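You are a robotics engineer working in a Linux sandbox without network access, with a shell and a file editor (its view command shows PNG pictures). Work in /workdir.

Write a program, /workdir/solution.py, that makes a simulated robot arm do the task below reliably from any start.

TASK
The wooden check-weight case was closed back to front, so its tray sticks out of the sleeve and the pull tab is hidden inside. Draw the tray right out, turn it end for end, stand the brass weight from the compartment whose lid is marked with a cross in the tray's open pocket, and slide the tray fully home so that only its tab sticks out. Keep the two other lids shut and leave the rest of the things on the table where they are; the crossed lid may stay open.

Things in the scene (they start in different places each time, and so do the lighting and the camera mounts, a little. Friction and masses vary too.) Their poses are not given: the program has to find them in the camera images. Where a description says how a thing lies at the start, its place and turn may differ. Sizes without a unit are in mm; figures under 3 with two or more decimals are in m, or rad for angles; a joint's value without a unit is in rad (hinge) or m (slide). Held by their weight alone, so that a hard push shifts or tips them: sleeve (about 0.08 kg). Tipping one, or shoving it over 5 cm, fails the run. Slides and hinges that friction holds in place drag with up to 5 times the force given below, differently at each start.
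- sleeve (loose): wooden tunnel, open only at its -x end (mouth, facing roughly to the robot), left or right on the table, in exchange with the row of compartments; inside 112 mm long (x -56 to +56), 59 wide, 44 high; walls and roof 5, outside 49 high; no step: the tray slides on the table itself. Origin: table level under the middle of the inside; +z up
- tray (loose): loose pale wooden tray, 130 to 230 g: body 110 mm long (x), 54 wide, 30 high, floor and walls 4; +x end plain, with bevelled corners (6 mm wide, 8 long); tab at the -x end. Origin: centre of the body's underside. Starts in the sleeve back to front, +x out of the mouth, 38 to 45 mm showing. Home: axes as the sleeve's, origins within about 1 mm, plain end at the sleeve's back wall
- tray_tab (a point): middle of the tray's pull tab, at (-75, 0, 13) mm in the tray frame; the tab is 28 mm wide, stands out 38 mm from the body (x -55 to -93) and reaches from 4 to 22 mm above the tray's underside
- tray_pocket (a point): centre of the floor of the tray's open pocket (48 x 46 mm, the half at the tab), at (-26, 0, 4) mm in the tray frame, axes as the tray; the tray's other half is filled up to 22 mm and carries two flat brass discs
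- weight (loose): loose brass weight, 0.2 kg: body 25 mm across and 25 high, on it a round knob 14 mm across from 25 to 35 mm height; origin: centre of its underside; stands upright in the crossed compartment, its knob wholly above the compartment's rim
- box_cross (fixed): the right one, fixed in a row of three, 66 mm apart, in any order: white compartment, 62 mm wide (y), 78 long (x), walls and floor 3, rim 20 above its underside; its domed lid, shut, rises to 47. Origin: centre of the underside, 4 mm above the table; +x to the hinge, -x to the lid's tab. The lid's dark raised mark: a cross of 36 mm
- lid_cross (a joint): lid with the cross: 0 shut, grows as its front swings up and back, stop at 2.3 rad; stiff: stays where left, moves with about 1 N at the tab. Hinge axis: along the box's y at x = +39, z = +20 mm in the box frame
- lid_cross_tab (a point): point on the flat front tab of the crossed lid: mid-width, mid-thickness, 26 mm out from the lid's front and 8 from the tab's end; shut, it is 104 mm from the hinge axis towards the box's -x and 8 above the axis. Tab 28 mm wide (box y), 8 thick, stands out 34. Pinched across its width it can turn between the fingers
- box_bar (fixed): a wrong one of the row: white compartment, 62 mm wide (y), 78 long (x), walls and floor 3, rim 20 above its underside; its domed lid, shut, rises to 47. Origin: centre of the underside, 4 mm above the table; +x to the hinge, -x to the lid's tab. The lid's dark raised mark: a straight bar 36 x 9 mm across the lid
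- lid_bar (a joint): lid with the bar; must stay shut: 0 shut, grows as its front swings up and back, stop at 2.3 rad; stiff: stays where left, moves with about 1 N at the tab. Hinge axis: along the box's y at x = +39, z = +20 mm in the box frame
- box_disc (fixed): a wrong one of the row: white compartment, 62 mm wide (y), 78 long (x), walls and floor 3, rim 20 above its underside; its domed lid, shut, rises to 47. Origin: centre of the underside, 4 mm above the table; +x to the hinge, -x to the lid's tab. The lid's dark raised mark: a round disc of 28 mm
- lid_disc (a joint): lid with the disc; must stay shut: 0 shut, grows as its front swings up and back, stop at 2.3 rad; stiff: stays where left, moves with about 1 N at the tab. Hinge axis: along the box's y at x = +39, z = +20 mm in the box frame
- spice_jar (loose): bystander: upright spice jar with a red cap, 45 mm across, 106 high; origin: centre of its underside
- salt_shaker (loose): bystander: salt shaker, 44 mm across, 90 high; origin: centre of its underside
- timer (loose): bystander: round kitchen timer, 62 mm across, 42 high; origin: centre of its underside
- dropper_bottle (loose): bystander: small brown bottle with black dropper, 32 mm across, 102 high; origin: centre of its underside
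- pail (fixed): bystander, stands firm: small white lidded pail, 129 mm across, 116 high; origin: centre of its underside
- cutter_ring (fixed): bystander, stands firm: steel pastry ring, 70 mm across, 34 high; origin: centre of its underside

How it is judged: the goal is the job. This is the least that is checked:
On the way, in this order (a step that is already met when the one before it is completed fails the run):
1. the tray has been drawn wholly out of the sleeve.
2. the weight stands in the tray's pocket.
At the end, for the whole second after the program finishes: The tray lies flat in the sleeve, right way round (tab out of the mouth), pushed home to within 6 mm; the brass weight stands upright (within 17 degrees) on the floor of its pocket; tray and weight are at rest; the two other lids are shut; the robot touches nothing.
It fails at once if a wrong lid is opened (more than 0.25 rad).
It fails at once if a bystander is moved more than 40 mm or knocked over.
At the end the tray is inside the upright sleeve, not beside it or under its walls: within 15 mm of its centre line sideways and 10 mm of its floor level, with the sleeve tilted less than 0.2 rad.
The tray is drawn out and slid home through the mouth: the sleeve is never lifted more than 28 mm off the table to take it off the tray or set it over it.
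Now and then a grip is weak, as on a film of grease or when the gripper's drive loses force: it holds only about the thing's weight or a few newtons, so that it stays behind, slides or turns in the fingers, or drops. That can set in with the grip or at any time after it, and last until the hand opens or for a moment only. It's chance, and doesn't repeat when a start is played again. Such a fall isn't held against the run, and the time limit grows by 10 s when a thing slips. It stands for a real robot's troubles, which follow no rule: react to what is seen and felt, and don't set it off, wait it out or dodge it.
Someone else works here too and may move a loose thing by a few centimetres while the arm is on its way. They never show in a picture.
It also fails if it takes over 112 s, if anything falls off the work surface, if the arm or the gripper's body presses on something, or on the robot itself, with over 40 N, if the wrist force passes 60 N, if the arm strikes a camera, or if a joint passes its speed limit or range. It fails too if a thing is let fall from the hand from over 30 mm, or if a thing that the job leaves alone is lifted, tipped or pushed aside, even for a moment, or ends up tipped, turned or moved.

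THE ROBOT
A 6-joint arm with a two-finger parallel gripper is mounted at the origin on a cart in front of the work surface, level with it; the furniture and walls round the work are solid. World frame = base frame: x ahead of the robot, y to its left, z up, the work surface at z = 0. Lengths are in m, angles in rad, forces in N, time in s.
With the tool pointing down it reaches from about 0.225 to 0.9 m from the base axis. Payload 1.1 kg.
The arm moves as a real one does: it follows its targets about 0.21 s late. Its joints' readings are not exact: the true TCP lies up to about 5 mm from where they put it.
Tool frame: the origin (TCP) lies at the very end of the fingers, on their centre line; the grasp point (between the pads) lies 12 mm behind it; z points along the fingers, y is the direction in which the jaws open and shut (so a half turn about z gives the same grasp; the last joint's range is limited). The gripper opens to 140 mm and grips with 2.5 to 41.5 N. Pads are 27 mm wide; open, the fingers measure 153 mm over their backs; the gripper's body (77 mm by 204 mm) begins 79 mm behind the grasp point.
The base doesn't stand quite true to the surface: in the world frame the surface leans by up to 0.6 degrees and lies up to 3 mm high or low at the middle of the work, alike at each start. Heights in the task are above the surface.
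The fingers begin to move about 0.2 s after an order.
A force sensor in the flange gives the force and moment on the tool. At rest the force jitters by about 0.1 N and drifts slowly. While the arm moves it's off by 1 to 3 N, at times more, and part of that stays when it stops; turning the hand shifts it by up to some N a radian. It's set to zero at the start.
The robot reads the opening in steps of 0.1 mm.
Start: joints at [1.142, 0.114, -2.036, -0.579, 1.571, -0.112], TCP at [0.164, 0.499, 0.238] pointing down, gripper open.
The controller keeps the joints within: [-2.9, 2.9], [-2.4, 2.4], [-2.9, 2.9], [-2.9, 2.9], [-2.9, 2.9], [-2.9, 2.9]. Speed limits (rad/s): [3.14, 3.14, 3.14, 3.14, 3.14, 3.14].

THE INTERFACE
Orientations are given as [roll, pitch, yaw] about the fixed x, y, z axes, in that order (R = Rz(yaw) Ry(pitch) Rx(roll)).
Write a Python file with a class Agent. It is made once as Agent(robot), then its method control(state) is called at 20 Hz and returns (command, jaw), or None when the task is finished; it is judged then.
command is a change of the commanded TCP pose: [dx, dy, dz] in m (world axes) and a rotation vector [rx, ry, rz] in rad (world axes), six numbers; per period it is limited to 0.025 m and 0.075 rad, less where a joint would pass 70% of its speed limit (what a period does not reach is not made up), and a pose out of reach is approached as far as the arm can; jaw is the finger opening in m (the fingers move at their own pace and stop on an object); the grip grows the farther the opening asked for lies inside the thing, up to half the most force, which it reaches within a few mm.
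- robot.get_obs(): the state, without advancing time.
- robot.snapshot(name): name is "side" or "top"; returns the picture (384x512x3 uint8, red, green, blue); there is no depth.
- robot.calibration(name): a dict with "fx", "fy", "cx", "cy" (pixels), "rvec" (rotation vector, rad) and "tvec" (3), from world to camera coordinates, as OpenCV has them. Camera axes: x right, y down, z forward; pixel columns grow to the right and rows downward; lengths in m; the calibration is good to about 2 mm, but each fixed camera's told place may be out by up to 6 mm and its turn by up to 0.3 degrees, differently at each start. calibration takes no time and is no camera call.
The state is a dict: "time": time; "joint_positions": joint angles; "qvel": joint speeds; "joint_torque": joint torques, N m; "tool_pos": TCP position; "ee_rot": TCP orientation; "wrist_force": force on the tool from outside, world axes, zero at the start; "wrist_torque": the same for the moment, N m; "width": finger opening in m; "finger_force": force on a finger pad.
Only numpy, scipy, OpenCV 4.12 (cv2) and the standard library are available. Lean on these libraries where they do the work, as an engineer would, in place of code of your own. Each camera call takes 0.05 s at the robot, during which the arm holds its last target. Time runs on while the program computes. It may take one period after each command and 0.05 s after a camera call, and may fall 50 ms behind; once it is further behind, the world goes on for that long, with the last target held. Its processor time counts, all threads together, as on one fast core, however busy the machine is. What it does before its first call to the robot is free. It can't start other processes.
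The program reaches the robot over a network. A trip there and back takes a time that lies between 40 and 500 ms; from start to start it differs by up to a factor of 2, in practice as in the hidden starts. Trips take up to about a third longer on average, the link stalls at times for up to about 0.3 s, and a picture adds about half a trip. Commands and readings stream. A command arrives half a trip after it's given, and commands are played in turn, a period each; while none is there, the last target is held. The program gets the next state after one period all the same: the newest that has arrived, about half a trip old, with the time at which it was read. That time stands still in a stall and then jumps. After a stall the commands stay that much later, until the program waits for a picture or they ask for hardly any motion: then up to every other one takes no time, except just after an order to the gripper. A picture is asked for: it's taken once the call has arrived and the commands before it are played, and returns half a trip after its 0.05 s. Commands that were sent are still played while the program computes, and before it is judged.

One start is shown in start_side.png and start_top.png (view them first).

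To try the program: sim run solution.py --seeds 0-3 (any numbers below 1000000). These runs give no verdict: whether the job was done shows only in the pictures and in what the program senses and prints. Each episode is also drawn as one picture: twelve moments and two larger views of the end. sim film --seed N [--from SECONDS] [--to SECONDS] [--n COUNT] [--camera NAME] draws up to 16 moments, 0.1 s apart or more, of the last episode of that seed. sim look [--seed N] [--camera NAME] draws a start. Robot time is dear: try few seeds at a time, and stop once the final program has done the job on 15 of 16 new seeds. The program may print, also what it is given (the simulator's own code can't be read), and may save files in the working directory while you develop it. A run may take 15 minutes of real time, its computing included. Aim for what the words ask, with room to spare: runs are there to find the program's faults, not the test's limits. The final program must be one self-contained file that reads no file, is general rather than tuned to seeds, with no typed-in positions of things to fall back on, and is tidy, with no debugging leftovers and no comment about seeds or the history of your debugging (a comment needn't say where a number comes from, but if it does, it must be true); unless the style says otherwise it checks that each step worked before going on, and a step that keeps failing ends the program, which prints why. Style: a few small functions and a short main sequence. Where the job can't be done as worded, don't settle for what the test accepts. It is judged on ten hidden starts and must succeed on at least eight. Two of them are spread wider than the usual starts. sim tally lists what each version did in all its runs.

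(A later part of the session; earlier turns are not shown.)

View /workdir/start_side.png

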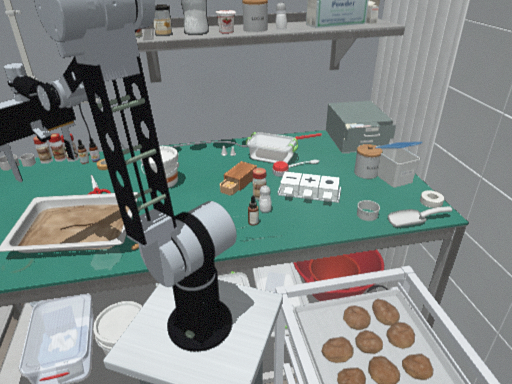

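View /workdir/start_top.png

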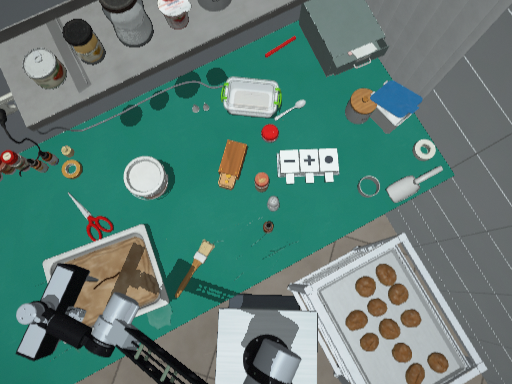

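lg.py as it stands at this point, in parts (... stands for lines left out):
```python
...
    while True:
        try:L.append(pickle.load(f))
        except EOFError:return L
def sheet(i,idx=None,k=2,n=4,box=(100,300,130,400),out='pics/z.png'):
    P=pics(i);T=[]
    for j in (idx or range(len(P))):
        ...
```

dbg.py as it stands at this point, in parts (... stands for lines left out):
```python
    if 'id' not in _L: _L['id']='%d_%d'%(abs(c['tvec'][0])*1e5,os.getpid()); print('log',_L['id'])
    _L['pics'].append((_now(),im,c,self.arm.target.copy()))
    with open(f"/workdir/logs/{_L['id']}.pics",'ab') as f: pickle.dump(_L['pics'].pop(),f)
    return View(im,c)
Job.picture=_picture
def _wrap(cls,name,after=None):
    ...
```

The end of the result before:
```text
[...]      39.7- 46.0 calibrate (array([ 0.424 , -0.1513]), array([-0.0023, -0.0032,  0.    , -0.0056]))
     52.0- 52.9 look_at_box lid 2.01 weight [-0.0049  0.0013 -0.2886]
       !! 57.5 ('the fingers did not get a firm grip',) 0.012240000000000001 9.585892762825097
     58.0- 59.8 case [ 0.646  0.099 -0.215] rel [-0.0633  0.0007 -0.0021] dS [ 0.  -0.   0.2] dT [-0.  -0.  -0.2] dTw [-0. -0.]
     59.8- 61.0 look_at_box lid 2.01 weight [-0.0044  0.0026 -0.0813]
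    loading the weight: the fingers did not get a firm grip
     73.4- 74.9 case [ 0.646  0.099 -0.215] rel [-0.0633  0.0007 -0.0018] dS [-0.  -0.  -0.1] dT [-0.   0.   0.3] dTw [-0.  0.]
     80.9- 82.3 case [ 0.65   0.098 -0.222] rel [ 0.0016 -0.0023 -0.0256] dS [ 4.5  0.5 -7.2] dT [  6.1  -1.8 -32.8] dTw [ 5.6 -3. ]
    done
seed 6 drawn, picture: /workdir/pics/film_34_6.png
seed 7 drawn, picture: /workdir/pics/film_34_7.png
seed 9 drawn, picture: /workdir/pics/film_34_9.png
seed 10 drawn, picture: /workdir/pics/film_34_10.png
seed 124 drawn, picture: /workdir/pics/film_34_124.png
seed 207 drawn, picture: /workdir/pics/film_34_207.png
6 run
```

```bash
cd /workdir; cat > wz.py <<'E'
from lg import *
from tp import outline
import os
T=[];seen=set()
for f in sorted(glob.glob('logs/*.pics'),key=os.path.getmtime)[::-1]:
    i=os.path.basename(f)[:-5];P=pics(i)
    if len(P)<10 or i.split('_')[0] in seen: continue
    seen.add(i.split('_')[0])
    row,slot=find_row(View(*P[0][1:3]));box=shift(row,0,slot)
    for t,im,c,tg in P[8:]:
        if tg[3]>0.12 and t>42:
            v=View(im,c);a=find_lid_angle(v,row,slot)
            if a>1: break
    w=find_weight(v,box,0.03,BOX_FLOOR);sc=v.search(v.brass,WEIGHT,[0],box,0.03,BOX_FLOOR,cell=.002)[1]
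    u=v.project(np.r_[shift(box,.04)[:2],0.03]).astype(int);o=u-(25,42)
    A=cv2.resize(im[o[1]:o[1]+74,o[0]:o[0]+50],None,fx=5,fy=5,interpolation=0)
    outline(v,A,place([swing(p,a) for p in LID],box),(255,0,255),5,o)
    cv2.putText(A,'%s %.2f %.2f'%(i[:4],a,sc),(5,15),0,.5,(255,255,0));T.append(A)
    m=v.mask(place(WEIGHT,box if w is None else w,BOX_FLOOR));print(i,a,round(sc,2),np.median(im[m],0),np.median(im[v.mask(place(WEIGHT,box,BOX_FLOOR),3)&~m],0))
while len(T)%8:T.append(0*T[0])
cv2.imwrite('pics/z.png',np.vstack([np.hstack(T[i:i+8]) for i in range(0,len(T),8)])[...,::-1])
E
python3 wz.py
```

View /workdir/pics/z.png

```text
3844_3467 2.01 0.67 [156.  150.  118.5] [176. 174. 178.]
1910_3459 2.04 0.63 [217. 207. 158.] [243. 243. 240.]
2883_3431 2.28 0.67 [197.5 189.  152. ] [230. 229. 227.]
1002_3430 2.04 0.77 [137. 132. 114.] [153. 167. 167.]
394_3426 2.07 0.68 [227.5 220.  171.5] [249. 250. 251.]
2284_3429 2.04 0.29 [212. 208. 176.] [216. 215. 212.]
1081_3227 2.01 0.66 [192. 187. 148.] [218. 225. 225.]
5235_3228 2.04 0.75 [211. 200. 155.] [228. 238. 234.]
8518_3134 2.04 0.6 [217. 206. 161.] [242. 244. 237.]
5982_3132 2.04 0.7 [218. 203. 152.] [245. 249. 248.]
3795_3131 2.04 0.66 [187. 188. 153.] [164. 172. 168.]
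6055_3130 2.07 0.51 [219.5 217.5 173. ] [236. 238. 239.]
7414_2993 2.04 0.6 [221. 218. 176.] [241. 242. 241.]
4905_2990 2.04 0.79 [205. 195. 151.] [233.5 242.  233. ]
5072_2991 2.04 0.68 [224. 219. 178.] [246. 250. 249.]
```

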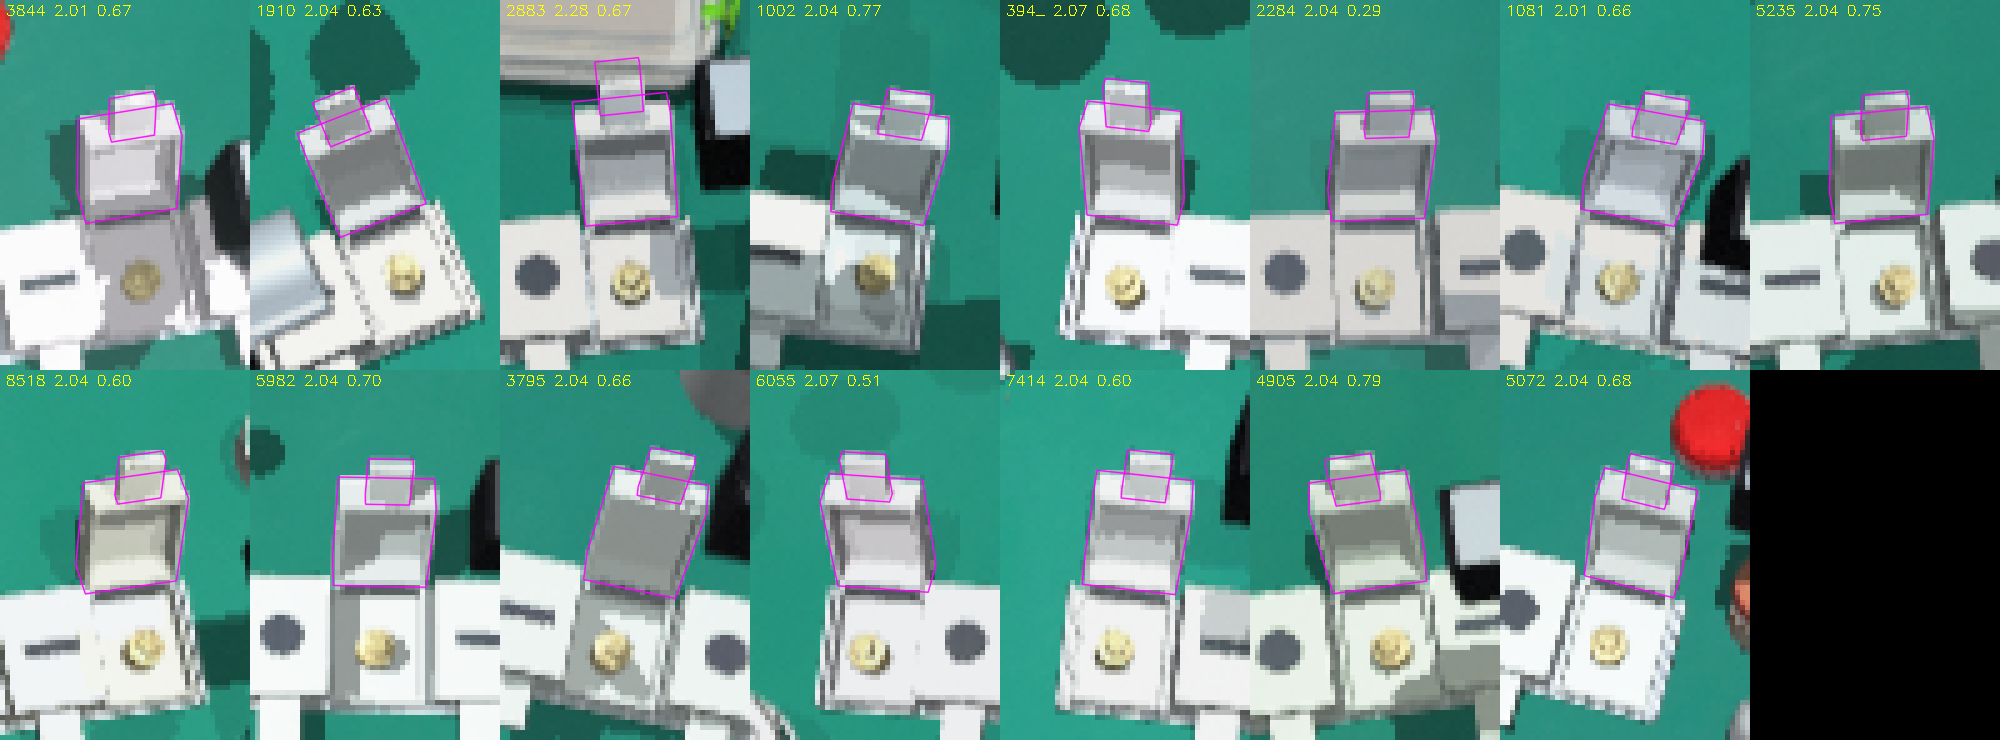

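```bash
cd /workdir; python3 - <<'E'
from ed import *
e=Ed()
e.between("        self.brass =","    def project","""        self.yellow = (np.minimum(red, green) - blue) / (green + blue + 20)

""")
e.rep('''def find_lid_angle(view, row, slot):
    """The crossed lid's angle, from its outline and, while that faces the camera, its mark."""
''','''def find_lid_angle(view, first, row, slot):
    """The crossed lid's angle, from its outline over what was bare table at first, and its mark."""
''')
e.rep("    pixels = np.argwhere(view.mask(sum(lids, []), 1) & ~view.mask(rest))\n","    telling = (first.solid < 0.5) | view.mask(lids[0])\n    pixels = np.argwhere(view.mask(sum(lids, []), 1) & telling & ~view.mask(rest))\n")
e.rep("    brass = np.where(others, -1, view.brass)\n","    white = np.median(view.yellow[(abs(view.red - view.green) < 15) & (view.green > 150)])\n    brass = np.where(others, -1, np.clip((view.yellow - white - 0.045) / 0.035, -1, 1))\n")
e.rep("find_lid_angle(self.view, self.row","find_lid_angle(self.view, self.first, self.row")
e.rep("        self.view = self.picture()\n        self.sleeve, self.tray = find_case(self.view)","        self.view = self.first = self.picture()\n        self.sleeve, self.tray = find_case(self.view)")
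e.save()
e=Ed('wz.py');e.rep("find_lid_angle(v,row","find_lid_angle(v,View(*P[0][1:3]),row");e.rep("sc=v.search(v.brass,","white = np.median(v.yellow[(abs(v.red - v.green) < 15) & (v.green > 150)]);sc=v.search(np.clip((v.yellow - white - 0.045) / 0.035, -1, 1),");e.rep("np.median(im[m],0),","round(white,3),relative(w,box).round(4),");e.save()
E
python3 wz.py
cat > inj.py <<'E'

# ---- fault injection
_step=Arm.step; _J={}; _F={'lid':[0.3,0.75,1.2],'w':1,'t':[0.05]}
_ji=Job.__init__
def _jinit(self,*a): _ji(self,*a); _J['j']=self
Job.__init__=_jinit
_ach=Job.achieve
def _achieve(self,what,*a,**k):
    _J['what']=what; yield from _ach(self,what,*a,tries=5)
Job.achieve=_achieve
def _st(self,target):
    yield from _step(self,target)
    j=_J['j'];h=self.here()
    if not self.held: return
    if 'opening' in _J['what'] and _F['lid']:
        x=relative(h[:3],j.box)[0]-.039; a=np.arctan2(h[3]+.006-.024,-x)-.077
        if a>_F['lid'][0]: print('inject lid at',a); _F['lid'].pop(0); raise Mishap('injected')
    if 'loading' in _J['what'] and _F['w'] and np.hypot(*(h[:2]-j.box[:2]))>0.17:
        _F['w']=0; print('inject weight at',h); raise Mishap('injected')
Arm.step=_st
E
cat solution.py dbg.py inj.py > dev2.py; sim run dev2.py --seeds 6,12 | grep -v -E "grip w"
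```

```text
3844_3467 2.01 0.8 -0.008 [-0.0051  0.0014 -0.0837] [176. 174. 178.]
1910_3459 2.04 0.76 0.006 [-4.0e-04  8.0e-04 -4.4e-01] [243. 243. 240.]
2883_3431 2.07 0.75 0.003 [-0.0028  0.0047 -0.2149] [230. 229. 227.]
1002_3430 2.04 0.79 -0.009 [ 0.0022 -0.0038  0.046 ] [153. 167. 167.]
394_3426 2.07 0.72 -0.008 [-0.0072 -0.0019 -0.0531] [249. 250. 251.]
2284_3429 2.04 0.68 0.004 [-0.0063  0.0039 -0.001 ] [216. 215. 212.]
1081_3227 2.01 0.8 0.008 [-0.0039 -0.0009  0.1787] [218. 225. 225.]
5235_3228 2.04 0.82 -0.004 [-0.0061 -0.0057 -0.1389] [228. 238. 234.]
8518_3134 2.04 0.62 -0.01 [-0.0049 -0.0005 -0.133 ] [242. 244. 237.]
5982_3132 2.04 0.79 -0.011 [-0.0032  0.0023  0.097 ] [245. 249. 248.]
3795_3131 2.04 0.6 -0.019 [-0.0062  0.004   0.1291] [164.  172.5 168.5]
6055_3130 2.07 0.7 -0.008 [-0.0063  0.0046  0.1238] [236. 238. 239.]
7414_2993 2.04 0.75 -0.002 [-0.0026  0.0049  0.1671] [241. 242. 241.]
4905_2990 2.04 0.75 -0.004 [-0.0024 -0.0029 -0.1475] [233. 242. 233.]
5072_2991 2.04 0.82 -0.017 [-0.0026  0.0035  0.2602] [246. 250. 249.]
seed 6: ran (95.57 s, 2.52 s of it while the program computed)
  peaks (forces smoothed over 0.04 s; joint_speed as a share of its limit): {'wrist_N': 15.43, 'joint_speed': 0.47}
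  printed:
    log 2284_3579
      5.1-  7.8 feel_down 0.04635599435357268 at [0.6422 0.1046 0.25   0.0469]
      0.0-  7.8 calibrate (array([0.6422, 0.1046]), array([-0.0024, -0.0027,  0.    , -0.0026]))
      7.8-  9.2 case [ 0.643  0.105 -0.071] rel [-0.0453 -0.001   3.1235] dS [0.3 0.1 0.2] dT [ 0.   0.1 -2. ] dTw [-0.  -0.1]
     16.8- 18.5 feel_down None at [0.4634 0.1228 1.4995 0.016 ]
     19.0- 22.2 case [ 0.642  0.105 -0.07 ] rel [-0.1784  0.0333 -1.5817] dS [-0.7 -0.   0.9] dT [  2.9   0.8 -10. ] dTw [ 0.6 -2.9]
     29.9- 31.4 feel_down None at [ 0.561   0.1104 -0.0702  0.016 ]
     31.9- 33.5 case [ 0.642  0.105 -0.071] rel [-0.0654 -0.0016  0.0006] dS [ 0.6  0.  -0.8] dT [-0.7 -1.5 -0.2] dTw [-0.8 -1.4]
     37.5- 40.1 feel_down 0.030509223291675634 at [ 0.4418 -0.1489  0.0539  0.0337]
     33.5- 40.1 calibrate (array([ 0.4418, -0.1489]), array([-0.0038,  0.0003,  0.    , -0.0055]))
    inject lid at 0.3140412663392076
       !! 42.8 ('injected',) 0.027792 20.733960270881653
     43.3- 44.7 look_at_box lid 0.27 weight None
    opening the lid: injected
    inject lid at 0.7526434928207304
       !! 48.7 ('injected',) 0.027792 20.743786096572876
     49.2- 50.5 look_at_box lid 0.66 weight None
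    opening the lid: injected
    inject lid at 1.2088199104649924
       !! 54.2 ('injected',) 0.027792 20.765654146671295
     54.7- 55.9 look_at_box lid 1.17 weight [-0.0072  0.0041  0.0705]
    opening the lid: injected
     61.2- 62.1 look_at_box lid 2.07 weight [-0.0063  0.0039 -0.0041]
     63.9- 66.1 feel_down None at [ 0.4933 -0.1423  0.0539  0.034 ]
    inject weight at [ 0.3466 -0.0649 -0.003   0.063 ]
       !! 68.5 ('injected',) 0.011664 20.750421205884777
     69.1- 70.9 feel_down None at [ 0.3466 -0.0649 -0.003   0.027 ]
     71.4- 72.9 case [ 0.642  0.105 -0.071] rel [-0.0654 -0.0016  0.0001] dS [ 0. -0.  0.] dT [-0.  -0.  -0.5] dTw [-0. -0.]
    loading the weight: injected
     75.0- 77.1 feel_down None at [ 0.3457 -0.0659  0.0539  0.027 ]
     81.6- 83.8 feel_down 0.027600890716905413 at [ 0.5512  0.1095 -0.0709  0.031 ]
     84.3- 85.7 case [ 0.643  0.105 -0.071] rel [-0.0653 -0.0016 -0.0003] dS [ 0.  -0.   0.3] dT [ 0.2  0.  -0.1] dTw [0.2 0. ]
     92.2- 93.6 case [ 0.647  0.104 -0.056] rel [ 0.0011 -0.0033 -0.0476] dS [ 4.5 -0.4 14.8] dT [  5.7  -3.6 -32.8] dTw [ 5.4 -4. ]
    done
seed 12: ran (78.83 s, 1.93 s of it while the program computed)
  peaks (forces smoothed over 0.04 s; joint_speed as a share of its limit): {'wrist_N': 13.94, 'joint_speed': 0.49}
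  printed:
    log 3177_3578
      5.7-  9.2 feel_down 0.044214887044785954 at [ 0.6686 -0.1307  0.25    0.0447]
      0.0-  9.2 calibrate (array([ 0.6686, -0.1307]), array([-0.0012, -0.0052,  0.    , -0.0048]))
      9.2- 10.6 case [ 0.669 -0.131 -0.201] rel [-0.0388 -0.0005 -3.1402] dS [ 0.2 -0.   1.4] dT [ 0.1 -0.3  6.7] dTw [-0.   0.3]
     18.4- 20.2 feel_down None at [ 0.4806 -0.1524 -1.7717  0.016 ]
     20.7- 24.0 case [ 0.669 -0.131 -0.201] rel [-0.1795 -0.0937  1.5508] dS [ 0.1 -0.   0.2] dT [  2.3  -0.5 -19.8] dTw [1.  2.1]
     31.9- 33.6 feel_down 0.012523304607891516 at [ 0.5892 -0.1149 -0.1986  0.0178]
     34.1- 35.6 case [ 0.669 -0.131 -0.201] rel [-0.0619 -0.0001 -0.0037] dS [-0.   0.1 -2. ] dT [ 2.   0.1 -5.7] dTw [ 2.  -0.3]
     39.6- 41.5 feel_down 0.0329852893489527 at [ 0.5644  0.0913 -0.1377  0.0383]
     35.6- 41.5 calibrate (array([0.5644, 0.0913]), array([-0.0013, -0.0055,  0.    , -0.003 ]))
    inject lid at 0.31977637560541783
       !! 44.3 ('injected',) 0.027792 20.727552473545074
     44.9- 46.2 look_at_box lid 0.24 weight None
    opening the lid: injected
    inject lid at 0.7624919268693535
       !! 50.6 ('injected',) 0.027792 20.72467803955078
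     51.1- 52.4 look_at_box lid 0.66 weight None
    opening the lid: injected
    inject lid at 1.2095330418596388
       !! 56.3 ('injected',) 0.027936 20.76250433921814
     56.8- 58.0 look_at_box lid 1.20 weight [ 0.0014 -0.0013 -0.0152]
    opening the lid: injected
     63.4- 64.3 look_at_box lid 2.07 weight [ 0.0017 -0.0011  0.0018]
     66.3- 68.7 feel_down None at [ 0.6234  0.082  -0.1377  0.034 ]
    inject weight at [ 0.4528  0.114  -0.1606  0.063 ]
       !! 71.2 ('injected',) 0.011952 20.75002687270171
     71.8- 73.7 feel_down None at [ 0.4528  0.114  -0.1606  0.027 ]
     74.2- 75.9 case [ 0.669 -0.131 -0.2  ] rel [-0.062   0.     -0.0025] dS [ 0.1 -0.   0.3] dT [-0.   0.1  1.5] dTw [0.  0.1]
     75.9- 77.0 look_at_box lid 2.07 weight None
    loading the weight: injected
    stopped: the weight is not to be seen standing anywhere
seed 6 drawn, picture: /workdir/pics/film_36_6.png
seed 12 drawn, picture: /workdir/pics/film_36_12.png
2 run
```

```bash
cd /workdir; python3 -c "
from lg import *
P=pics('3177_3578');n=len(P);sheet('3177_3578',[n-3,n-2,n-1],k=3,n=3,box=(100,300,170,370))
v=View(*P[-2][1:3]);u=v.project(np.array([.4528,.114,.02])).round().astype(int);print(v.yellow[u[1]-7:u[1]+8,u[0]-7:u[0]+8].round(2))
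print(find_weight(v,np.array([.4528,.114]),0.1,0.0), v.search(np.clip((v.yellow - 0.045) / 0.035, -1, 1),WEIGHT,[0],np.array([.4528,.114]),0.1,0,cell=.002))"
```

View /workdir/pics/z.png

```text
[[-0.3  -0.3  -0.3  -0.31 -0.3  -0.31 -0.3  -0.31 -0.3  -0.3  -0.3  -0.3
  -0.31 -0.31 -0.31]
 [-0.31 -0.29 -0.3  -0.3  -0.31 -0.3  -0.3  -0.3  -0.3  -0.3  -0.3  -0.3
  -0.3  -0.3  -0.31]
 [-0.3  -0.31 -0.3  -0.31 -0.31 -0.31 -0.3  -0.3  -0.3  -0.3  -0.3  -0.3
  -0.3  -0.3  -0.31]
 [-0.31 -0.3  -0.3  -0.3  -0.3  -0.3  -0.21 -0.15 -0.05 -0.22 -0.3  -0.3
  -0.31 -0.3  -0.31]
 [-0.31 -0.31 -0.3  -0.3  -0.31 -0.05  0.08  0.08  0.1   0.05 -0.12 -0.29
  -0.3  -0.3  -0.3 ]
 [-0.31 -0.31 -0.3  -0.3  -0.1   0.12  0.12  0.15  0.11  0.1   0.03 -0.26
  -0.3  -0.31 -0.3 ]
 [-0.3  -0.29 -0.29 -0.3   0.12  0.12  0.11  0.13  0.09  0.14  0.05 -0.15
  -0.3  -0.31 -0.3 ]
 [-0.29 -0.29 -0.3  -0.3   0.14  0.1   0.11  0.12  0.09  0.13  0.09 -0.03
  -0.3  -0.31 -0.3 ]
 [-0.29 -0.29 -0.29 -0.29  0.13  0.14  0.11  0.12  0.09  0.12  0.09  0.02
  -0.29 -0.31 -0.3 ]
 [-0.29 -0.29 -0.3  -0.29  0.02  0.14  0.14  0.12  0.1   0.08  0.13 -0.04
  -0.3  -0.3  -0.29]
 [-0.3  -0.29 -0.29 -0.3  -0.26  0.15  0.13  0.11  0.08  0.09  0.1  -0.24
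  -0.3  -0.29 -0.29]
 [-0.3  -0.3  -0.3  -0.31 -0.3  -0.26  0.09  0.13  0.1   0.09 -0.19 -0.3
  -0.3  -0.29 -0.3 ]
 [-0.3  -0.3  -0.3  -0.3  -0.3  -0.31 -0.26 -0.16 -0.2  -0.21 -0.3  -0.31
  -0.3  -0.29 -0.3 ]
 [-0.3  -0.29 -0.29 -0.31 -0.3  -0.3  -0.3  -0.3  -0.3  -0.3  -0.3  -0.3
  -0.3  -0.3  -0.3 ]
 [-0.3  -0.29 -0.29 -0.3  -0.3  -0.3  -0.29 -0.3  -0.3  -0.3  -0.3  -0.3
  -0.3  -0.29 -0.29]]
[0.45287778 0.11477255 0.00564411] (array([0.4528, 0.114 , 0.    ]), 0.7494487166404724)
```

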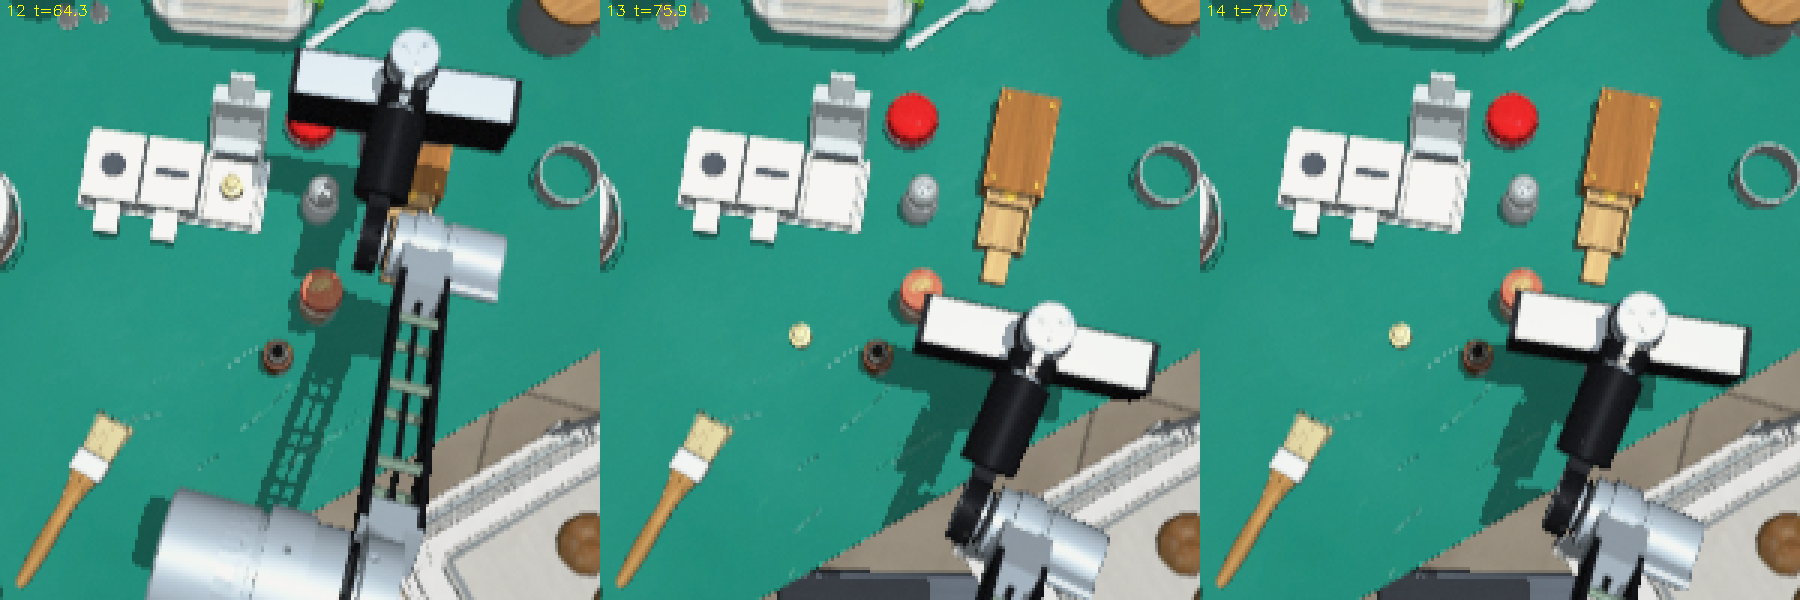

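```bash
cd /workdir; python3 - <<'E'
s=open('solution.py').read()
head=s[:s.index('# ---------------------------------------------------------------- the arm')]
tail='''# ---------------------------------------------------------------- the arm

class Arm:
    """Moves the hand, pointing down. Points are (x, y, yaw, z)."""

    def __init__(self, state):
        self.state, self.jaw = state, 0.08
        self.target = self.reading()
        self.sites = []      # (place, robot's reading minus camera pose and height) where measured
        self.held = None     # width of the thing in the hand
        self.rest = None     # rest(point): the hand's height when that thing stands there, or None

    def reading(self):
        x, y, z = self.state["tool_pos"]
        angles = self.state["joint_positions"]
        return np.array([x, y, angles[0] - angles[5], z])

    def bias(self, point):
        if not self.sites:
            return np.zeros(4)
        places, biases = map(np.array, zip(*self.sites))
        return np.average(biases, axis=0, weights=1 / (((places - point[:2]) ** 2).sum(1) + 1e-4))

    def here(self):
        return self.target - self.bias(self.target)

    def holding(self):
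        return self.held is not None and abs(self.state["width"] - self.held) < 0.004

    def step(self, target):
        """One period. Breaks off if the grip is lost, or weakens where the thing can be put down."""
        dx, dy, turn, dz = target - self.target
        self.target = target
        yield np.array([dx, dy, dz, 0, 0, turn])
        if self.held and not self.holding():
            raise Mishap("the grip slipped")
        if self.held and self.state["finger_force"] < FIRM and self.rest(self.here()) is not None:
            raise Mishap("the grip went weak")

    def wait(self, seconds, done=lambda: False):
        for _ in range(round(seconds * 20)):
            if done():
                return
            yield from self.step(self.target)

    def settle(self):
        tolerance = [0.0015, 0.0015, 0.006, 0.0012]
        yield from self.wait(1.4, lambda: np.all(abs(self.reading() - self.target) < tolerance))

    def move(self, *points, speed=0.35):
        """Follow straight lines through the points, well within the joints' speeds."""
        knots = np.array([self.target] + [p + self.bias(p) for p in np.array(points)])
        path = np.vstack([np.linspace(a, b, 20) for a, b in zip(knots, knots[1:])])
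        angles = joints(*path.T)
        if not np.all(abs(angles) < 2.89):
            raise Failure("a move is out of the joints' range")
        spans = np.maximum.reduce([np.linalg.norm(np.diff(path[:, [0, 1, 3]], axis=0), axis=1) / speed,
                                   abs(np.diff(path[:, 2])) / 1.4, abs(np.diff(angles)).max(0) / 1.8])
        times = np.r_[0, np.cumsum(spans + 1e-9)]
        ticks = np.linspace(0, times[-1], int(times[-1] * 20) + 2)
        for tick in ndimage.uniform_filter1d(np.pad(ticks, 2, "edge"), 5, mode="nearest")[1:]:
            yield from self.step(np.array([np.interp(tick, times, column) for column in path.T]))

    def lift(self, z, speed=0.3):
        yield from self.move(np.r_[self.here()[:3], z], speed=speed)

    def travel(self, pose):
        """Go to above a pose, over everything on the table."""
        if self.here()[3] < TRAVEL - 0.005:
            yield from self.lift(TRAVEL)
        yield from self.move(np.r_[pose, TRAVEL])

    def feel_down(self, z, lead=0.002):
        """Creep down, at most to z. Returns the reading's height where something is met, or None.

        The arm is stiff, so its target never gets more than `lead` ahead of the newest reading."""
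        yield from self.settle()
        pressing = self.reading()[3] > self.target[3] + 0.002
        forces = []
        for _ in range(4):
            forces.append(self.state["wrist_force"][2])
            yield from self.step(self.target)
        floor = z + self.bias(self.target)[3]
        for _ in range(180):
            height = self.reading()[3]
            if pressing or self.state["wrist_force"][2] > np.mean(forces) + 3:
                yield from self.step(np.r_[self.target[:3], height + 0.0005])
                return height
            if height < floor + 0.001:
                break
            lower = max(self.target[3] - lead / 8, height - lead, floor)
            yield from self.step(np.r_[self.target[:3], min(lower, self.target[3])])
        return None

    def grip(self, width, rest=lambda point: point[3]):
        """Close on a thing of known width and check that it is there."""
        def gripped():
            return abs(self.state["width"] - width) < 0.003 and self.state["finger_force"] > FIRM

        yield from self.settle()
        self.jaw = width - 0.008
        yield from self.wait(1.6, gripped)
        yield from self.wait(0.2)
        if not gripped():
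            raise Mishap("the fingers did not get a firm grip")
        self.held, self.rest = self.state["width"], rest

    def release(self, play=0.016):
        self.held = None
        self.jaw = self.state["width"] + play
        yield from self.wait(1.4, lambda: self.state["width"] > self.jaw - play / 2)

    def put_down(self):
        """Let go; what is still in the hand is first stood on what lies below it."""
        rest = self.rest(self.here()) if self.holding() else None
        self.held = None
        if rest is not None and self.here()[3] > rest + 0.001:
            yield from self.lift(min(self.here()[3], rest + 0.004), 0.1)
            yield from self.feel_down(rest)
        yield from self.release()


def hand_yaw(pose, end=None):
    """The yaw that grips across a pose and leaves the last joint most room on the way to another."""
    end = pose if end is None else end
    middle = (joints(*pose, 0)[0] + joints(*end, 0)[0] - wrap(end[2] - pose[2])) / 2
    return middle + wrap(pose[2] - middle, np.pi)


# ---------------------------------------------------------------- the job

class Job:
    def __init__(self, robot, arm):
        self.robot, self.arm = robot, arm
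        self.first = self.case_view = self.picture()
        self.sleeve, self.tray = find_case(self.first)
        self.row, self.slot = find_row(self.first)
        self.box = shift(self.row, 0, self.slot)
        self.space = Map(self.first, self.case_parts())
        self.lid, self.loaded = 0.0, False
        self.weight, self.level = None, BOX_FLOOR     # where the weight stands, and on what height
        self.in_hand = None                           # the tray's pose in the hand's frame
        self.lost_at = None                           # where the last attempt left what it held

    # -- looking

    def picture(self):
        here = self.arm.here()
        return View(self.robot.snapshot("top"), self.robot.calibration("top"), arm_parts(here[:3], here[3]))

    def case_parts(self):
        return place(SLEEVE, self.sleeve) + place(TRAY, self.tray)

    def case_has_moved(self, now):
        """Is the wood that a picture shows no longer where it was when the case was located?"""
        before = self.case_view
        changed = ((now.bare & before.warm) | (now.warm & before.bare)) & ~before.hidden
        return cv2.erode(np.uint8(changed & now.mask(self.case_parts(), 12)), np.ones((2, 2))).sum() > 5

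    def look(self, parts, then):
        """Take a picture from where the arm hides none of the parts, on the way to the pose `then`."""
        if self.lost_at is not None:
            parts = parts + place([cylinder(90, 0, 30)], self.lost_at)
        x, y = np.mgrid[0.28:0.62:0.03, -0.39:0.4:0.03].reshape(2, -1)
        spots = np.c_[x, y, np.full_like(x, then[2])]
        spots = spots[(np.hypot(x, y) > MIN_REACH) & (abs(joints(*spots.T, TRAVEL)[4]) < 2.8)]
        detour = sum(np.linalg.norm(spots[:, :2] - p[:2], axis=1) for p in (self.arm.here(), then))
        wanted, best = self.first.mask(parts, 2), (np.inf, None)
        for spot in spots[detour.argsort()]:
            hidden = np.count_nonzero(self.first.mask(arm_parts(spot, TRAVEL)) & wanted)
            if hidden < best[0]:
                best = (hidden, spot)
            if hidden == 0:
                break
        yield from self.arm.travel(best[1])
        yield from self.arm.wait(0.15)
        return self.picture()

    def look_at_case(self):
        yaw = hand_yaw(self.tray, self.sleeve if self.tray_turn() < MOST_TURN else None)
        self.case_view = yield from self.look(self.case_parts(), np.r_[self.tray[:2], yaw])
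        self.sleeve, self.tray = find_case(self.case_view, self.sleeve)
        self.space.update(self.case_view, self.case_parts())

    def look_at_box(self):
        view = yield from self.look(place([block(-75, 110, 31, 24, 100)], self.box), self.box)
        self.lid = find_lid_angle(view, self.first, self.row, self.slot)
        self.weight, self.level = find_weight(view, self.box, 0.03, BOX_FLOOR), BOX_FLOOR
        self.space.update(view, self.case_parts())
        if self.case_has_moved(view):
            yield from self.look_at_case()

    def look_for_weight(self):
        """See the case again and, unless the weight was set down in it, find where that has got to."""
        yield from self.look_at_case()
        if self.loaded:
            return
        view, (x, y, _) = self.case_view, relative(self.lost_at, self.tray)
        wood = ndimage.binary_dilation(self.first.warm) | view.mask(self.case_parts(), 1)
        weight = find_weight(view, self.lost_at, 0.1, 0.0, wood)
        if weight is not None and abs(relative(weight, self.box)[:2]).max() > 0.04:
            self.weight, self.level = weight, 0.0
        elif weight is None and np.hypot(x - POCKET, y) < 0.03:     # in the pocket? A grip will tell
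            self.weight, self.level = shift(self.tray, POCKET), POCKET_FLOOR
        else:
            yield from self.look_at_box()

    # -- where the job stands

    def depth(self, along):
        """How far a point on the tray's axis is inside the sleeve; -1 if it is beside the opening."""
        x, y, _ = relative(shift(self.tray, along), self.sleeve)
        return x - MOUTH if abs(y) < 0.03 else -1

    def tray_turn(self):
        return abs(wrap(self.tray[2] - self.sleeve[2]))

    def tray_is_out(self):
        return self.depth(TAIL) < 0 and self.tray_turn() < MOST_TURN

    def tray_is_entered(self):
        return self.depth(NOSE) > 0.035 and self.tray_turn() < 0.2

    def tray_is_home(self):
        return self.depth(TAIL) > TAIL - MOUTH - 0.002 and self.tray_turn() < 0.4

    # -- handling

    def calibrate(self, pose, z):
        """Tie the camera to the arm over a surface of known height: see the hand, then touch down."""
        arm = self.arm
        arm.jaw = 0.0
        yield from arm.travel(pose)
        yield from arm.lift(z + 0.03)
        yield from arm.settle()
        view = self.picture()
        yield from arm.wait(0.05)
        arm.target = reading = arm.reading()
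        if not arm.sites and self.case_has_moved(view):
            raise Mishap("the case has been moved")
        bias = np.r_[reading[:3] - find_hand(view, reading[:3], reading[3]), arm.bias(reading)[3]]
        arm.sites.append((pose[:2], bias))
        yield from arm.move(np.r_[pose, z + 0.005], speed=0.1)
        height = yield from arm.feel_down(z - 0.012)
        if height is None:
            arm.sites.pop()
            raise Mishap("no surface was felt where one was seen")
        bias[3] = height - z

    def grip_tray(self, pose, z, width, rest):
        self.in_hand = relative(self.tray, pose)
        self.arm.jaw = width + 0.022
        yield from self.arm.travel(pose)
        yield from self.arm.lift(0.06)
        if self.case_has_moved(self.picture()):
            raise Mishap("the case has been moved")
        yield from self.arm.move(np.r_[pose, z], speed=0.12)
        yield from self.arm.grip(width, rest)

    def pick_tray(self, along, end):
        """Grip the tray's body at a point of its axis, with the wrist ready for the way to `end`."""
        pose = shift(self.tray, along)
        pose[2] = hand_yaw(pose, shift(end, along))
        yield from self.grip_tray(pose, TRAY_GRIP, 0.054, self.tray_rest)
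        yield from self.arm.lift(TRAY_GRIP + TRAY_LIFT, 0.08)

    def carry_tray(self, poses, speed):
        """Move the tray through poses of its own, at the present height."""
        here = self.arm.here()
        points = shift(np.array(poses), *relative(np.zeros(3), self.in_hand))
        points[:, 2] = np.unwrap(np.r_[here[2], points[:, 2]])[1:]
        try:
            yield from self.arm.move(*[np.r_[p, here[3]] for p in points], speed=speed)
        finally:
            self.tray = shift(self.arm.here()[:3], *self.in_hand)

    def swing_tray(self, end):
        """Take the tray to a pose just above the table, or over the top of things that are in the way."""
        way = glide(self.tray, end)
        high = self.tray_turn() > 0.3 and tray_room(self.space, way, self.sleeve)[1:-1].min() < 0.003
        if high:
            yield from self.arm.lift(TRAVEL, 0.15)
        yield from self.carry_tray(way, 0.15)
        if high:
            yield from self.arm.settle()
            yield from self.arm.lift(TRAY_GRIP + TRAY_LIFT, 0.15)

    def tray_rest(self, point):
        """The hand's height with the tray standing below it, or None over the edge or high up."""
        inside = self.space.at(self.space.to_edge, shift(point[None, :3], *self.in_hand))[0]
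        return TRAY_GRIP if inside > 0.025 and point[3] < 0.03 else None

    def weight_rest(self, point):
        """The hand's height with the weight standing below it, or None over rims and other things."""
        if np.hypot(*(point[:2] - self.weight[:2])) < 0.003:
            return self.level + KNOB_GRIP
        x, y, _ = relative(point[:3], self.tray)
        beside_tray = abs(y) > 0.06 or not TAIL - 0.03 < x < NOSE + 0.03
        room = np.minimum(self.space.clearance(self.sleeve), self.space.to_edge)
        return KNOB_GRIP if beside_tray and self.space.at(room, point[None])[0] > 0.03 else None

    # -- steps

    def touch_sleeve(self):
        yield from self.calibrate(np.r_[self.sleeve[:2], SHOW_YAW], 0.049)

    def touch_lid(self):
        yield from self.calibrate(shift(self.box, -0.058), 0.036)

    def draw_tray(self):
        """Draw the tray out and put it down turned half way: the wrist cannot do it all at once."""
        sleeve, way = self.sleeve, [self.tray]
        if self.depth(TAIL) > 0.07:      # so little shows that the sleeve gives the better heading
            self.tray = shift(np.r_[shift(self.tray, NOSE)[:2], sleeve[2] + np.pi], -NOSE)
            sleeve = free_heading(self.space, sleeve)
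            play = 0.06 * np.sign(sleeve[2] - self.sleeve[2])     # taken up before the sleeve follows
            along = relative(self.tray, self.sleeve)[0]
            way = [shift(shift(sleeve, 0, 0, turn), along, 0, np.pi) for turn in (play, 0)]
        if self.depth(TAIL) > -0.004:
            way.append(drawn_out(sleeve))
        across, _ = turning_place(self.space, way[-1], sleeve)
        yield from self.pick_tray(max(0, self.depth(0) + 0.02), across)
        self.sleeve = sleeve
        yield from self.carry_tray(way, 0.08)
        yield from self.swing_tray(across)
        yield from self.arm.put_down()

    def enter_tray(self):
        """Turn the tray the rest of the way and start its plain end into the sleeve."""
        yield from self.pick_tray(-0.017, lined_up(self.sleeve))
        yield from self.swing_tray(lined_up(self.sleeve))
        view, held = self.picture(), place(TRAY, self.tray, TRAY_LIFT)
        self.sleeve = view.fit(view.wood, lambda p: place(SLEEVE, p[0]) + held,
                               find_sleeve(view, self.sleeve))[0]
        yield from self.carry_tray([lined_up(self.sleeve), shift(self.sleeve, MOUTH - NOSE + 0.047)], 0.05)
        yield from self.arm.put_down()

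    def open_lid(self):
        """Pinch the tab and lead it round the hinge; it turns between the fingers."""
        arm, arc = self.arm, []
        for angle in np.linspace(self.lid, 2.05, 24):
            x, _, z = swing(LID_TAB, angle)
            arc.append(np.r_[shift(self.box, x), z - 0.004 - 0.004 * np.sin(angle)])
        arm.jaw = 0.052
        if np.hypot(*(arm.here() - arc[0])[:2]) > 0.02:
            yield from arm.travel(arc[0][:3])
        yield from arm.move(arc[0] + [0, 0, 0, 0.02], speed=0.2)
        yield from arm.wait(1.4, lambda: arm.state["width"] > 0.048)
        yield from arm.move(arc[0], speed=0.12)
        yield from arm.grip(0.028)
        yield from arm.move(*arc, speed=0.09)
        yield from arm.wait(0.3)
        yield from arm.release()

    def fetch_weight(self):
        """Take the weight by its knob to the tray, low and round the bystanders where there is a way."""
        arm, pocket = self.arm, shift(self.tray, POCKET)
        start = shift(self.box, -0.085) if self.level == BOX_FLOOR else self.weight
        way = self.space.route(start, pocket, self.sleeve)
        arm.jaw = 0.032
        yield from arm.travel(np.r_[self.weight[:2], self.box[2]])
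        yield from arm.lift(self.level + 0.038, 0.2)
        if (yield from arm.feel_down(self.level + KNOB_GRIP, lead=0.004)) is not None:
            raise Mishap("the fingers met something beside the knob")
        yield from arm.grip(KNOB_WIDTH, self.weight_rest)
        yield from arm.lift(WEIGHT_CARRY, 0.08)
        if way is not None:
            yaws = np.linspace(self.box[2], hand_yaw(pocket), len(way))
            yield from arm.move(*np.c_[way, yaws, np.full(len(way), WEIGHT_CARRY)], speed=0.2)

    def load_weight(self):
        arm, standing = self.arm, POCKET_FLOOR + KNOB_GRIP
        if self.weight is None:
            raise Failure("the weight is not to be seen standing anywhere")
        yield from self.fetch_weight()
        for _ in range(3):
            pocket = np.r_[shift(self.tray, POCKET)[:2], hand_yaw(self.tray)]
            if np.hypot(*(arm.here()[:2] - pocket[:2])) > 0.01:
                yield from arm.travel(pocket)
            yield from arm.move(np.r_[pocket, WEIGHT_CARRY], speed=0.15)
            if not self.case_has_moved(self.picture()):
                break
            yield from self.look_at_case()
        else:
            raise Failure("the case keeps moving")
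        yield from arm.lift(standing + 0.005, 0.08)
        yield from arm.feel_down(standing - 0.006)
        if not -0.005 < arm.here()[3] - standing < 0.007:
            raise Mishap("the weight did not meet the pocket's floor")
        yield from arm.release(0.012)
        self.loaded = True

    def push_home(self):
        """Slide the tray in by its tab, a little further than home so that the sleeve gives way."""
        way = [shift(self.sleeve, 0.006)]
        if self.depth(NOSE) > 0.03:      # guided by the sleeve, which gives the better heading
            self.tray = shift(np.r_[shift(self.tray, TRAY_TAB)[:2], self.sleeve[2]], -TRAY_TAB)
        else:
            way.insert(0, lined_up(self.sleeve))
        tab = shift(self.tray, TRAY_TAB)
        yield from self.grip_tray(np.r_[tab[:2], hand_yaw(tab)], TAB_GRIP, 0.028, self.tray_rest)
        yield from self.carry_tray(way, 0.05)
        yield from self.arm.wait(0.3)
        yield from self.arm.release()

    def achieve(self, what, act, look, done, tries=4):
        """Act and look again until a step is seen to be done."""
        arm = self.arm
        for _ in range(tries):
            why = "it is not seen to be done"
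            try:
                yield from act()
            except Mishap as mishap:
                why, spot = str(mishap), arm.target if arm.holding() else arm.reading()
                self.lost_at = (spot - arm.bias(spot))[:3]
                yield from arm.put_down()
            yield from look()
            self.lost_at = None
            if done():
                return
            print(f"{what}: {why}")
        raise Failure(f"{what} keeps failing: {why}")

    def run(self):
        case, box, achieve = self.look_at_case, self.look_at_box, self.achieve
        yield from achieve("touching the sleeve", self.touch_sleeve, case, lambda: len(self.arm.sites) == 1)
        yield from achieve("drawing the tray out", self.draw_tray, case, self.tray_is_out)
        yield from achieve("turning the tray", self.enter_tray, case, self.tray_is_entered)
        yield from achieve("touching the lid", self.touch_lid, lambda: (), lambda: len(self.arm.sites) == 2)
        yield from achieve("opening the lid", self.open_lid, box, lambda: self.lid > 1.75)
        yield from achieve("loading the weight", self.load_weight, self.look_for_weight, lambda: self.loaded)
        yield from achieve("sliding the tray home", self.push_home, case, self.tray_is_home)


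'''+s[s.index('class Agent:'):]
open('solution.py','w').write(head+tail)
from ed import *
e=Ed()
e.between("PLATE_HEIGHT, PLATE_HALF","def wrap",'''PLATE_HEIGHT, PLATE_HALF_WIDTH = 0.194, 0.022     # the light plate on top of the gripper's body
SHOW_YAW = 0.25      # shows that plate askew to the pixel grid, so that its edges average out
MIN_REACH = 0.30     # nearer than this the elbow is almost folded
MOST_TURN = 2.1      # that the last joint can make in one grip
FIRM = 14.0          # N on a pad; a sound grip gives about 20
KNOB_WIDTH = 0.0125  # as the fingers read it when they squeeze the round knob

# Heights of the finger tips. The low ones keep the gripper's body above the bystanders.
TRAVEL, TRAY_GRIP, TAB_GRIP, TRAY_LIFT = 0.15, 0.016, 0.0155, 0.005
KNOB_GRIP = 0.027                     # above the weight's underside
WEIGHT_CARRY = KNOB_GRIP + 0.036      # just clears the tray's rim


''')
e.rep("block(-30, 30, 50, 0, 90)]","block(-30, 30, 50, -30, 90)]")
e.rep("    def __init__(self, image, calibration):","    def __init__(self, image, calibration, arm=()):")
e.rep('''(green + blue + 20)

    def project''','''(green + blue + 20)
        self.hidden = self.mask(arm, 3)

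    def project''')
e.rep('''    def __init__(self, view):
        self.table''','''    def __init__(self, view, case):
        self.table''')
e.rep('''        self.bare = np.zeros_like(self.table)
''','''        self.bare = np.zeros_like(self.table)
        self.update(view, case)
''')
e.rep('''    def update(self, view, arm, ignored):
        bare = view.sample(view.bare | view.mask(ignored, 2), self.CELLS, 0) > 0.5
        hidden = view.sample(view.mask(arm, 3), self.CELLS, 0) > 0
        self.bare = bare | (self.bare & hidden)
''','''    def update(self, view, case):
        bare = view.sample(view.bare | view.mask(case, 2), self.CELLS, 0) > 0.5
        self.bare = bare | (self.bare & (view.sample(view.hidden, self.CELLS, 0) > 0))
''')
e.rep('''    crowding = np.exp(-np.maximum(room, -0.005) / 0.008)
''','''    crowding = np.exp(-np.maximum(room, -0.005) / 0.008) + folding(poses)
''')
e.rep('''    cost = np.exp((0.038 - room) / 0.008) + 2.5 * abs(turn) + 20 * abs(side) + 0.25 * ((turn != 0) | (side != 0))
''','''    effort = 0.25 * ((turn != 0) | (side != 0)) + 2.5 * abs(turn) + 20 * abs(side)
    cost = np.exp((0.038 - room) / 0.008) + folding(drawn_out(poses)) + effort
''')
e.rep('''def turning_place''','''def folding(poses):
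    """A cost that soars where a grip on the tray would be too near the robot."""
    reach = np.minimum(*(np.linalg.norm(shift(poses, x)[..., :2], axis=-1) for x in (-0.017, 0.038)))
    return np.exp((MIN_REACH - 0.005 - reach) / 0.004)


def turning_place''')
e.save()
e=Ed('dbg.py')
e.rep("    return View(im,c)","    h=self.arm.here()\n    return View(im,c,arm_parts(h[:3],h[3]))")
e.save()
e=Ed('inj.py');e.rep("'lid':[0.3,0.75,1.2]","'lid':[]")
e.rep("Arm.step=_st","""    if 'drawing' in _J['what'] and _F['t'] and np.hypot(*(h[:2]-j.sleeve[:2]))>0.155:
        _F['t'].pop(); print('inject tray at',h); raise Mishap('injected')
    if 'turning' in _J['what'] and _F.setdefault('e',1) and abs(wrap(h[2]-j.sleeve[2],np.pi))<0.8:
        _F['e']=0; print('inject enter at',h); raise Mishap('injected')
    if 'sliding' in _J['what'] and _F.setdefault('p',1) and np.hypot(*(h[:2]-j.sleeve[:2]))<0.11:
        _F['p']=0; print('inject push at',h); raise Mishap('injected')
Arm.step=_st""")
e.save()
E
OMP_NUM_THREADS=1 python3 tp.py | grep -E "room [0-9]\.|no room|len 0.00|room -|Error"
cat solution.py dbg.py inj.py > dev2.py; sim run dev2.py --seeds 12,13 | grep -v -E "grip w|feel_down"
```

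```text
seed 12: stopped at 112.01 s: out of time (112.01 s, 3.32 s of it while the program computed)
  peaks (forces smoothed over 0.04 s; joint_speed as a share of its limit): {'wrist_N': 23.66, 'joint_speed': 0.48}
  printed:
    log 3177_3664
      0.0-  9.4 calibrate (array([ 0.6686, -0.1307]), array([-0.0012, -0.0052,  0.    , -0.0048]))
      9.4- 10.8 case [ 0.669 -0.131 -0.201] rel [-0.0389 -0.0009  3.1343] dS [ 0.2 -0.   1.2] dT [ 0.1  0.1 -2.2] dTw [-0.1 -0.1]
       !! 15.1 ('the fingers did not get a firm grip',) 0.054 11.659774503204972
     15.6- 17.1 case [ 0.669 -0.131 -0.2  ] rel [-0.0384  0.0018 -3.1032] dS [-0.  -0.1  0.9] dT [-0.4 -2.1 39.4] dTw [0.8 2. ]
    drawing the tray out: the fingers did not get a firm grip
    inject tray at [ 0.5168 -0.1    -0.2002  0.021 ]
       !! 22.8 ('injected',) 0.053856 20.734300115145743
     25.3- 26.8 case [ 0.669 -0.131 -0.202] rel [-0.1174 -0.      3.1347] dS [ 0.   0.1 -1.5] dT [-0.  -0.2 -8.3] dTw [0.1 0.2]
    drawing the tray out: injected
     36.1- 39.4 case [ 0.669 -0.131 -0.201] rel [-0.1789 -0.0936  1.5632] dS [ 0.1 -0.   0.4] dT [ 2.3 -1.2 -7.2] dTw [1.6 2.1]
    inject enter at [ 0.5012 -0.1501  0.5464  0.021 ]
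       !! 44.4 ('injected',) 0.054 20.676808655261993
     47.0- 48.4 case [ 0.669 -0.131 -0.202] rel [-0.1473 -0.041   0.7513] dS [ 0.  -0.  -0.3] dT [ 0.4 -0.4  3.4] dTw [ 0.5 -0.1]
    turning the tray: injected
     57.9- 59.4 case [ 0.669 -0.131 -0.2  ] rel [-0.0626  0.0003 -0.009 ] dS [ 0.   0.1 -0.6] dT [ 1.4  0.3 -9.6] dTw [1.5 0.1]
     59.4- 65.3 calibrate (array([0.5644, 0.0913]), array([-0.0013, -0.0055,  0.    , -0.0031]))
     71.2- 72.5 look_at_box lid 1.98 weight [ 0.0017 -0.0011 -0.0064]
    inject weight at [ 0.4528  0.114  -0.1623  0.063 ]
       !! 79.3 ('injected',) 0.011952 20.74954293348128
     82.2- 83.8 case [ 0.669 -0.131 -0.201] rel [-0.0626  0.0002 -0.0083] dS [ 0.   0.  -0.7] dT [0.  0.  0.1] dTw [0. 0.]
    loading the weight: injected
     96.2- 97.6 case [ 0.669 -0.131 -0.201] rel [-0.0627  0.0002 -0.0062] dS [ 0.   0.  -0.1] dT [-0.1  0.   1.9] dTw [-0.1  0. ]
    inject push at [ 0.5632 -0.1089 -0.2012  0.0155]
       !! 102.8 ('injected',) 0.027792 20.756664276123047
    103.4-104.9 case [ 0.669 -0.131 -0.2  ] rel [-0.0324 -0.0001 -0.0147] dS [-0.  -0.   0.8] dT [ -1.6  -0.5 -13.9] dTw [-1.7 -0.2]
    sliding the tray home: injected
seed 13: stopped at 112.01 s: out of time (112.01 s, 3.17 s of it while the program computed)
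  peaks (forces smoothed over 0.04 s; joint_speed as a share of its limit): {'wrist_N': 16.54, 'joint_speed': 0.48}
  printed:
    log 6182_3665
      0.0-  9.9 calibrate (array([ 0.6208, -0.2038]), array([-0.0067, -0.0032,  0.    , -0.0056]))
      9.9- 11.2 case [ 0.621 -0.204 -0.146] rel [-0.0396 -0.0019  3.0772] dS [ 0.1 -0.   3.1] dT [  0.6   1.3 -33.5] dTw [-0.8 -1.1]
    inject tray at [ 0.4648 -0.1809 -0.1464  0.021 ]
       !! 16.9 ('injected',) 0.054 20.68194047547877
     19.5- 21.0 case [ 0.621 -0.204 -0.149] rel [-0.1203 -0.0016  3.1183] dS [-0.2  0.1 -2.3] dT [ -0.8   1.3 -25.6] dTw [ 0.6 -1.4]
    drawing the tray out: injected
     30.7- 33.9 case [ 0.621 -0.204 -0.149] rel [-0.1672  0.0001  1.5626] dS [-0.2 -0.  -0.6] dT [ 0.2 -0.6 -8.8] dTw [0.6 0.1]
    inject enter at [ 0.4663 -0.1884  0.598   0.021 ]
       !! 39.0 ('injected',) 0.053856 20.691574215888977
     41.6- 43.0 case [ 0.621 -0.204 -0.149] rel [-0.142   0.0035  0.7466] dS [0.  0.  0.2] dT [-0.1 -0.4 -0.5] dTw [ 0.2 -0.4]
    turning the tray: injected
     52.5- 53.9 case [ 0.621 -0.204 -0.148] rel [-0.064  -0.     -0.0025] dS [ 0.4 -0.   1.5] dT [ 0.5 -0.2 -1.1] dTw [ 0.5 -0.2]
     53.9- 60.1 calibrate (array([0.5217, 0.2055]), array([-0.0051, -0.0051,  0.    , -0.0021]))
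     66.0- 67.3 look_at_box lid 2.01 weight [-0.0085  0.0011  0.1324]
    inject weight at [ 0.4121  0.1402 -0.1221  0.0629]
       !! 74.3 ('injected',) 0.011952 20.749883578855588
     77.2- 78.9 case [ 0.621 -0.204 -0.149] rel [-0.0637 -0.     -0.0013] dS [ 0.1  0.  -1. ] dT [0.3 0.1 0.3] dTw [0.4 0.1]
    loading the weight: injected
     91.8- 93.1 case [ 0.621 -0.204 -0.149] rel [-0.064  -0.     -0.0002] dS [ 0.   0.  -0.4] dT [-0.2  0.   0.7] dTw [-0.2  0.1]
     97.9- 99.5 case [ 0.621 -0.204 -0.148] rel [-0.0635 -0.0007 -0.0101] dS [-0.2 -0.   1. ] dT [-2.7 -0.8 -9.1] dTw [-2.8 -0.4]
    inject push at [ 0.5138 -0.1879 -0.1479  0.0155]
       !! 104.5 ('injected',) 0.027792 20.769205391407013
    105.0-106.5 case [ 0.621 -0.204 -0.148] rel [-0.0328 -0.001  -0.0108] dS [0. 0. 0.] dT [ -1.5  -1.1 -10.7] dTw [-1.7 -0.8]
    sliding the tray home: injected
seed 12 drawn, picture: /workdir/pics/film_38_12.png
seed 13 drawn, picture: /workdir/pics/film_38_13.png
2 run
Traceback (most recent call last):
  File "/workdir/tp.py", line 15, in <module>
    j=Job(r,Arm(D[0]['st']));v=j.view
                               ^^^^^^
AttributeError: 'Job' object has no attribute 'view'
```

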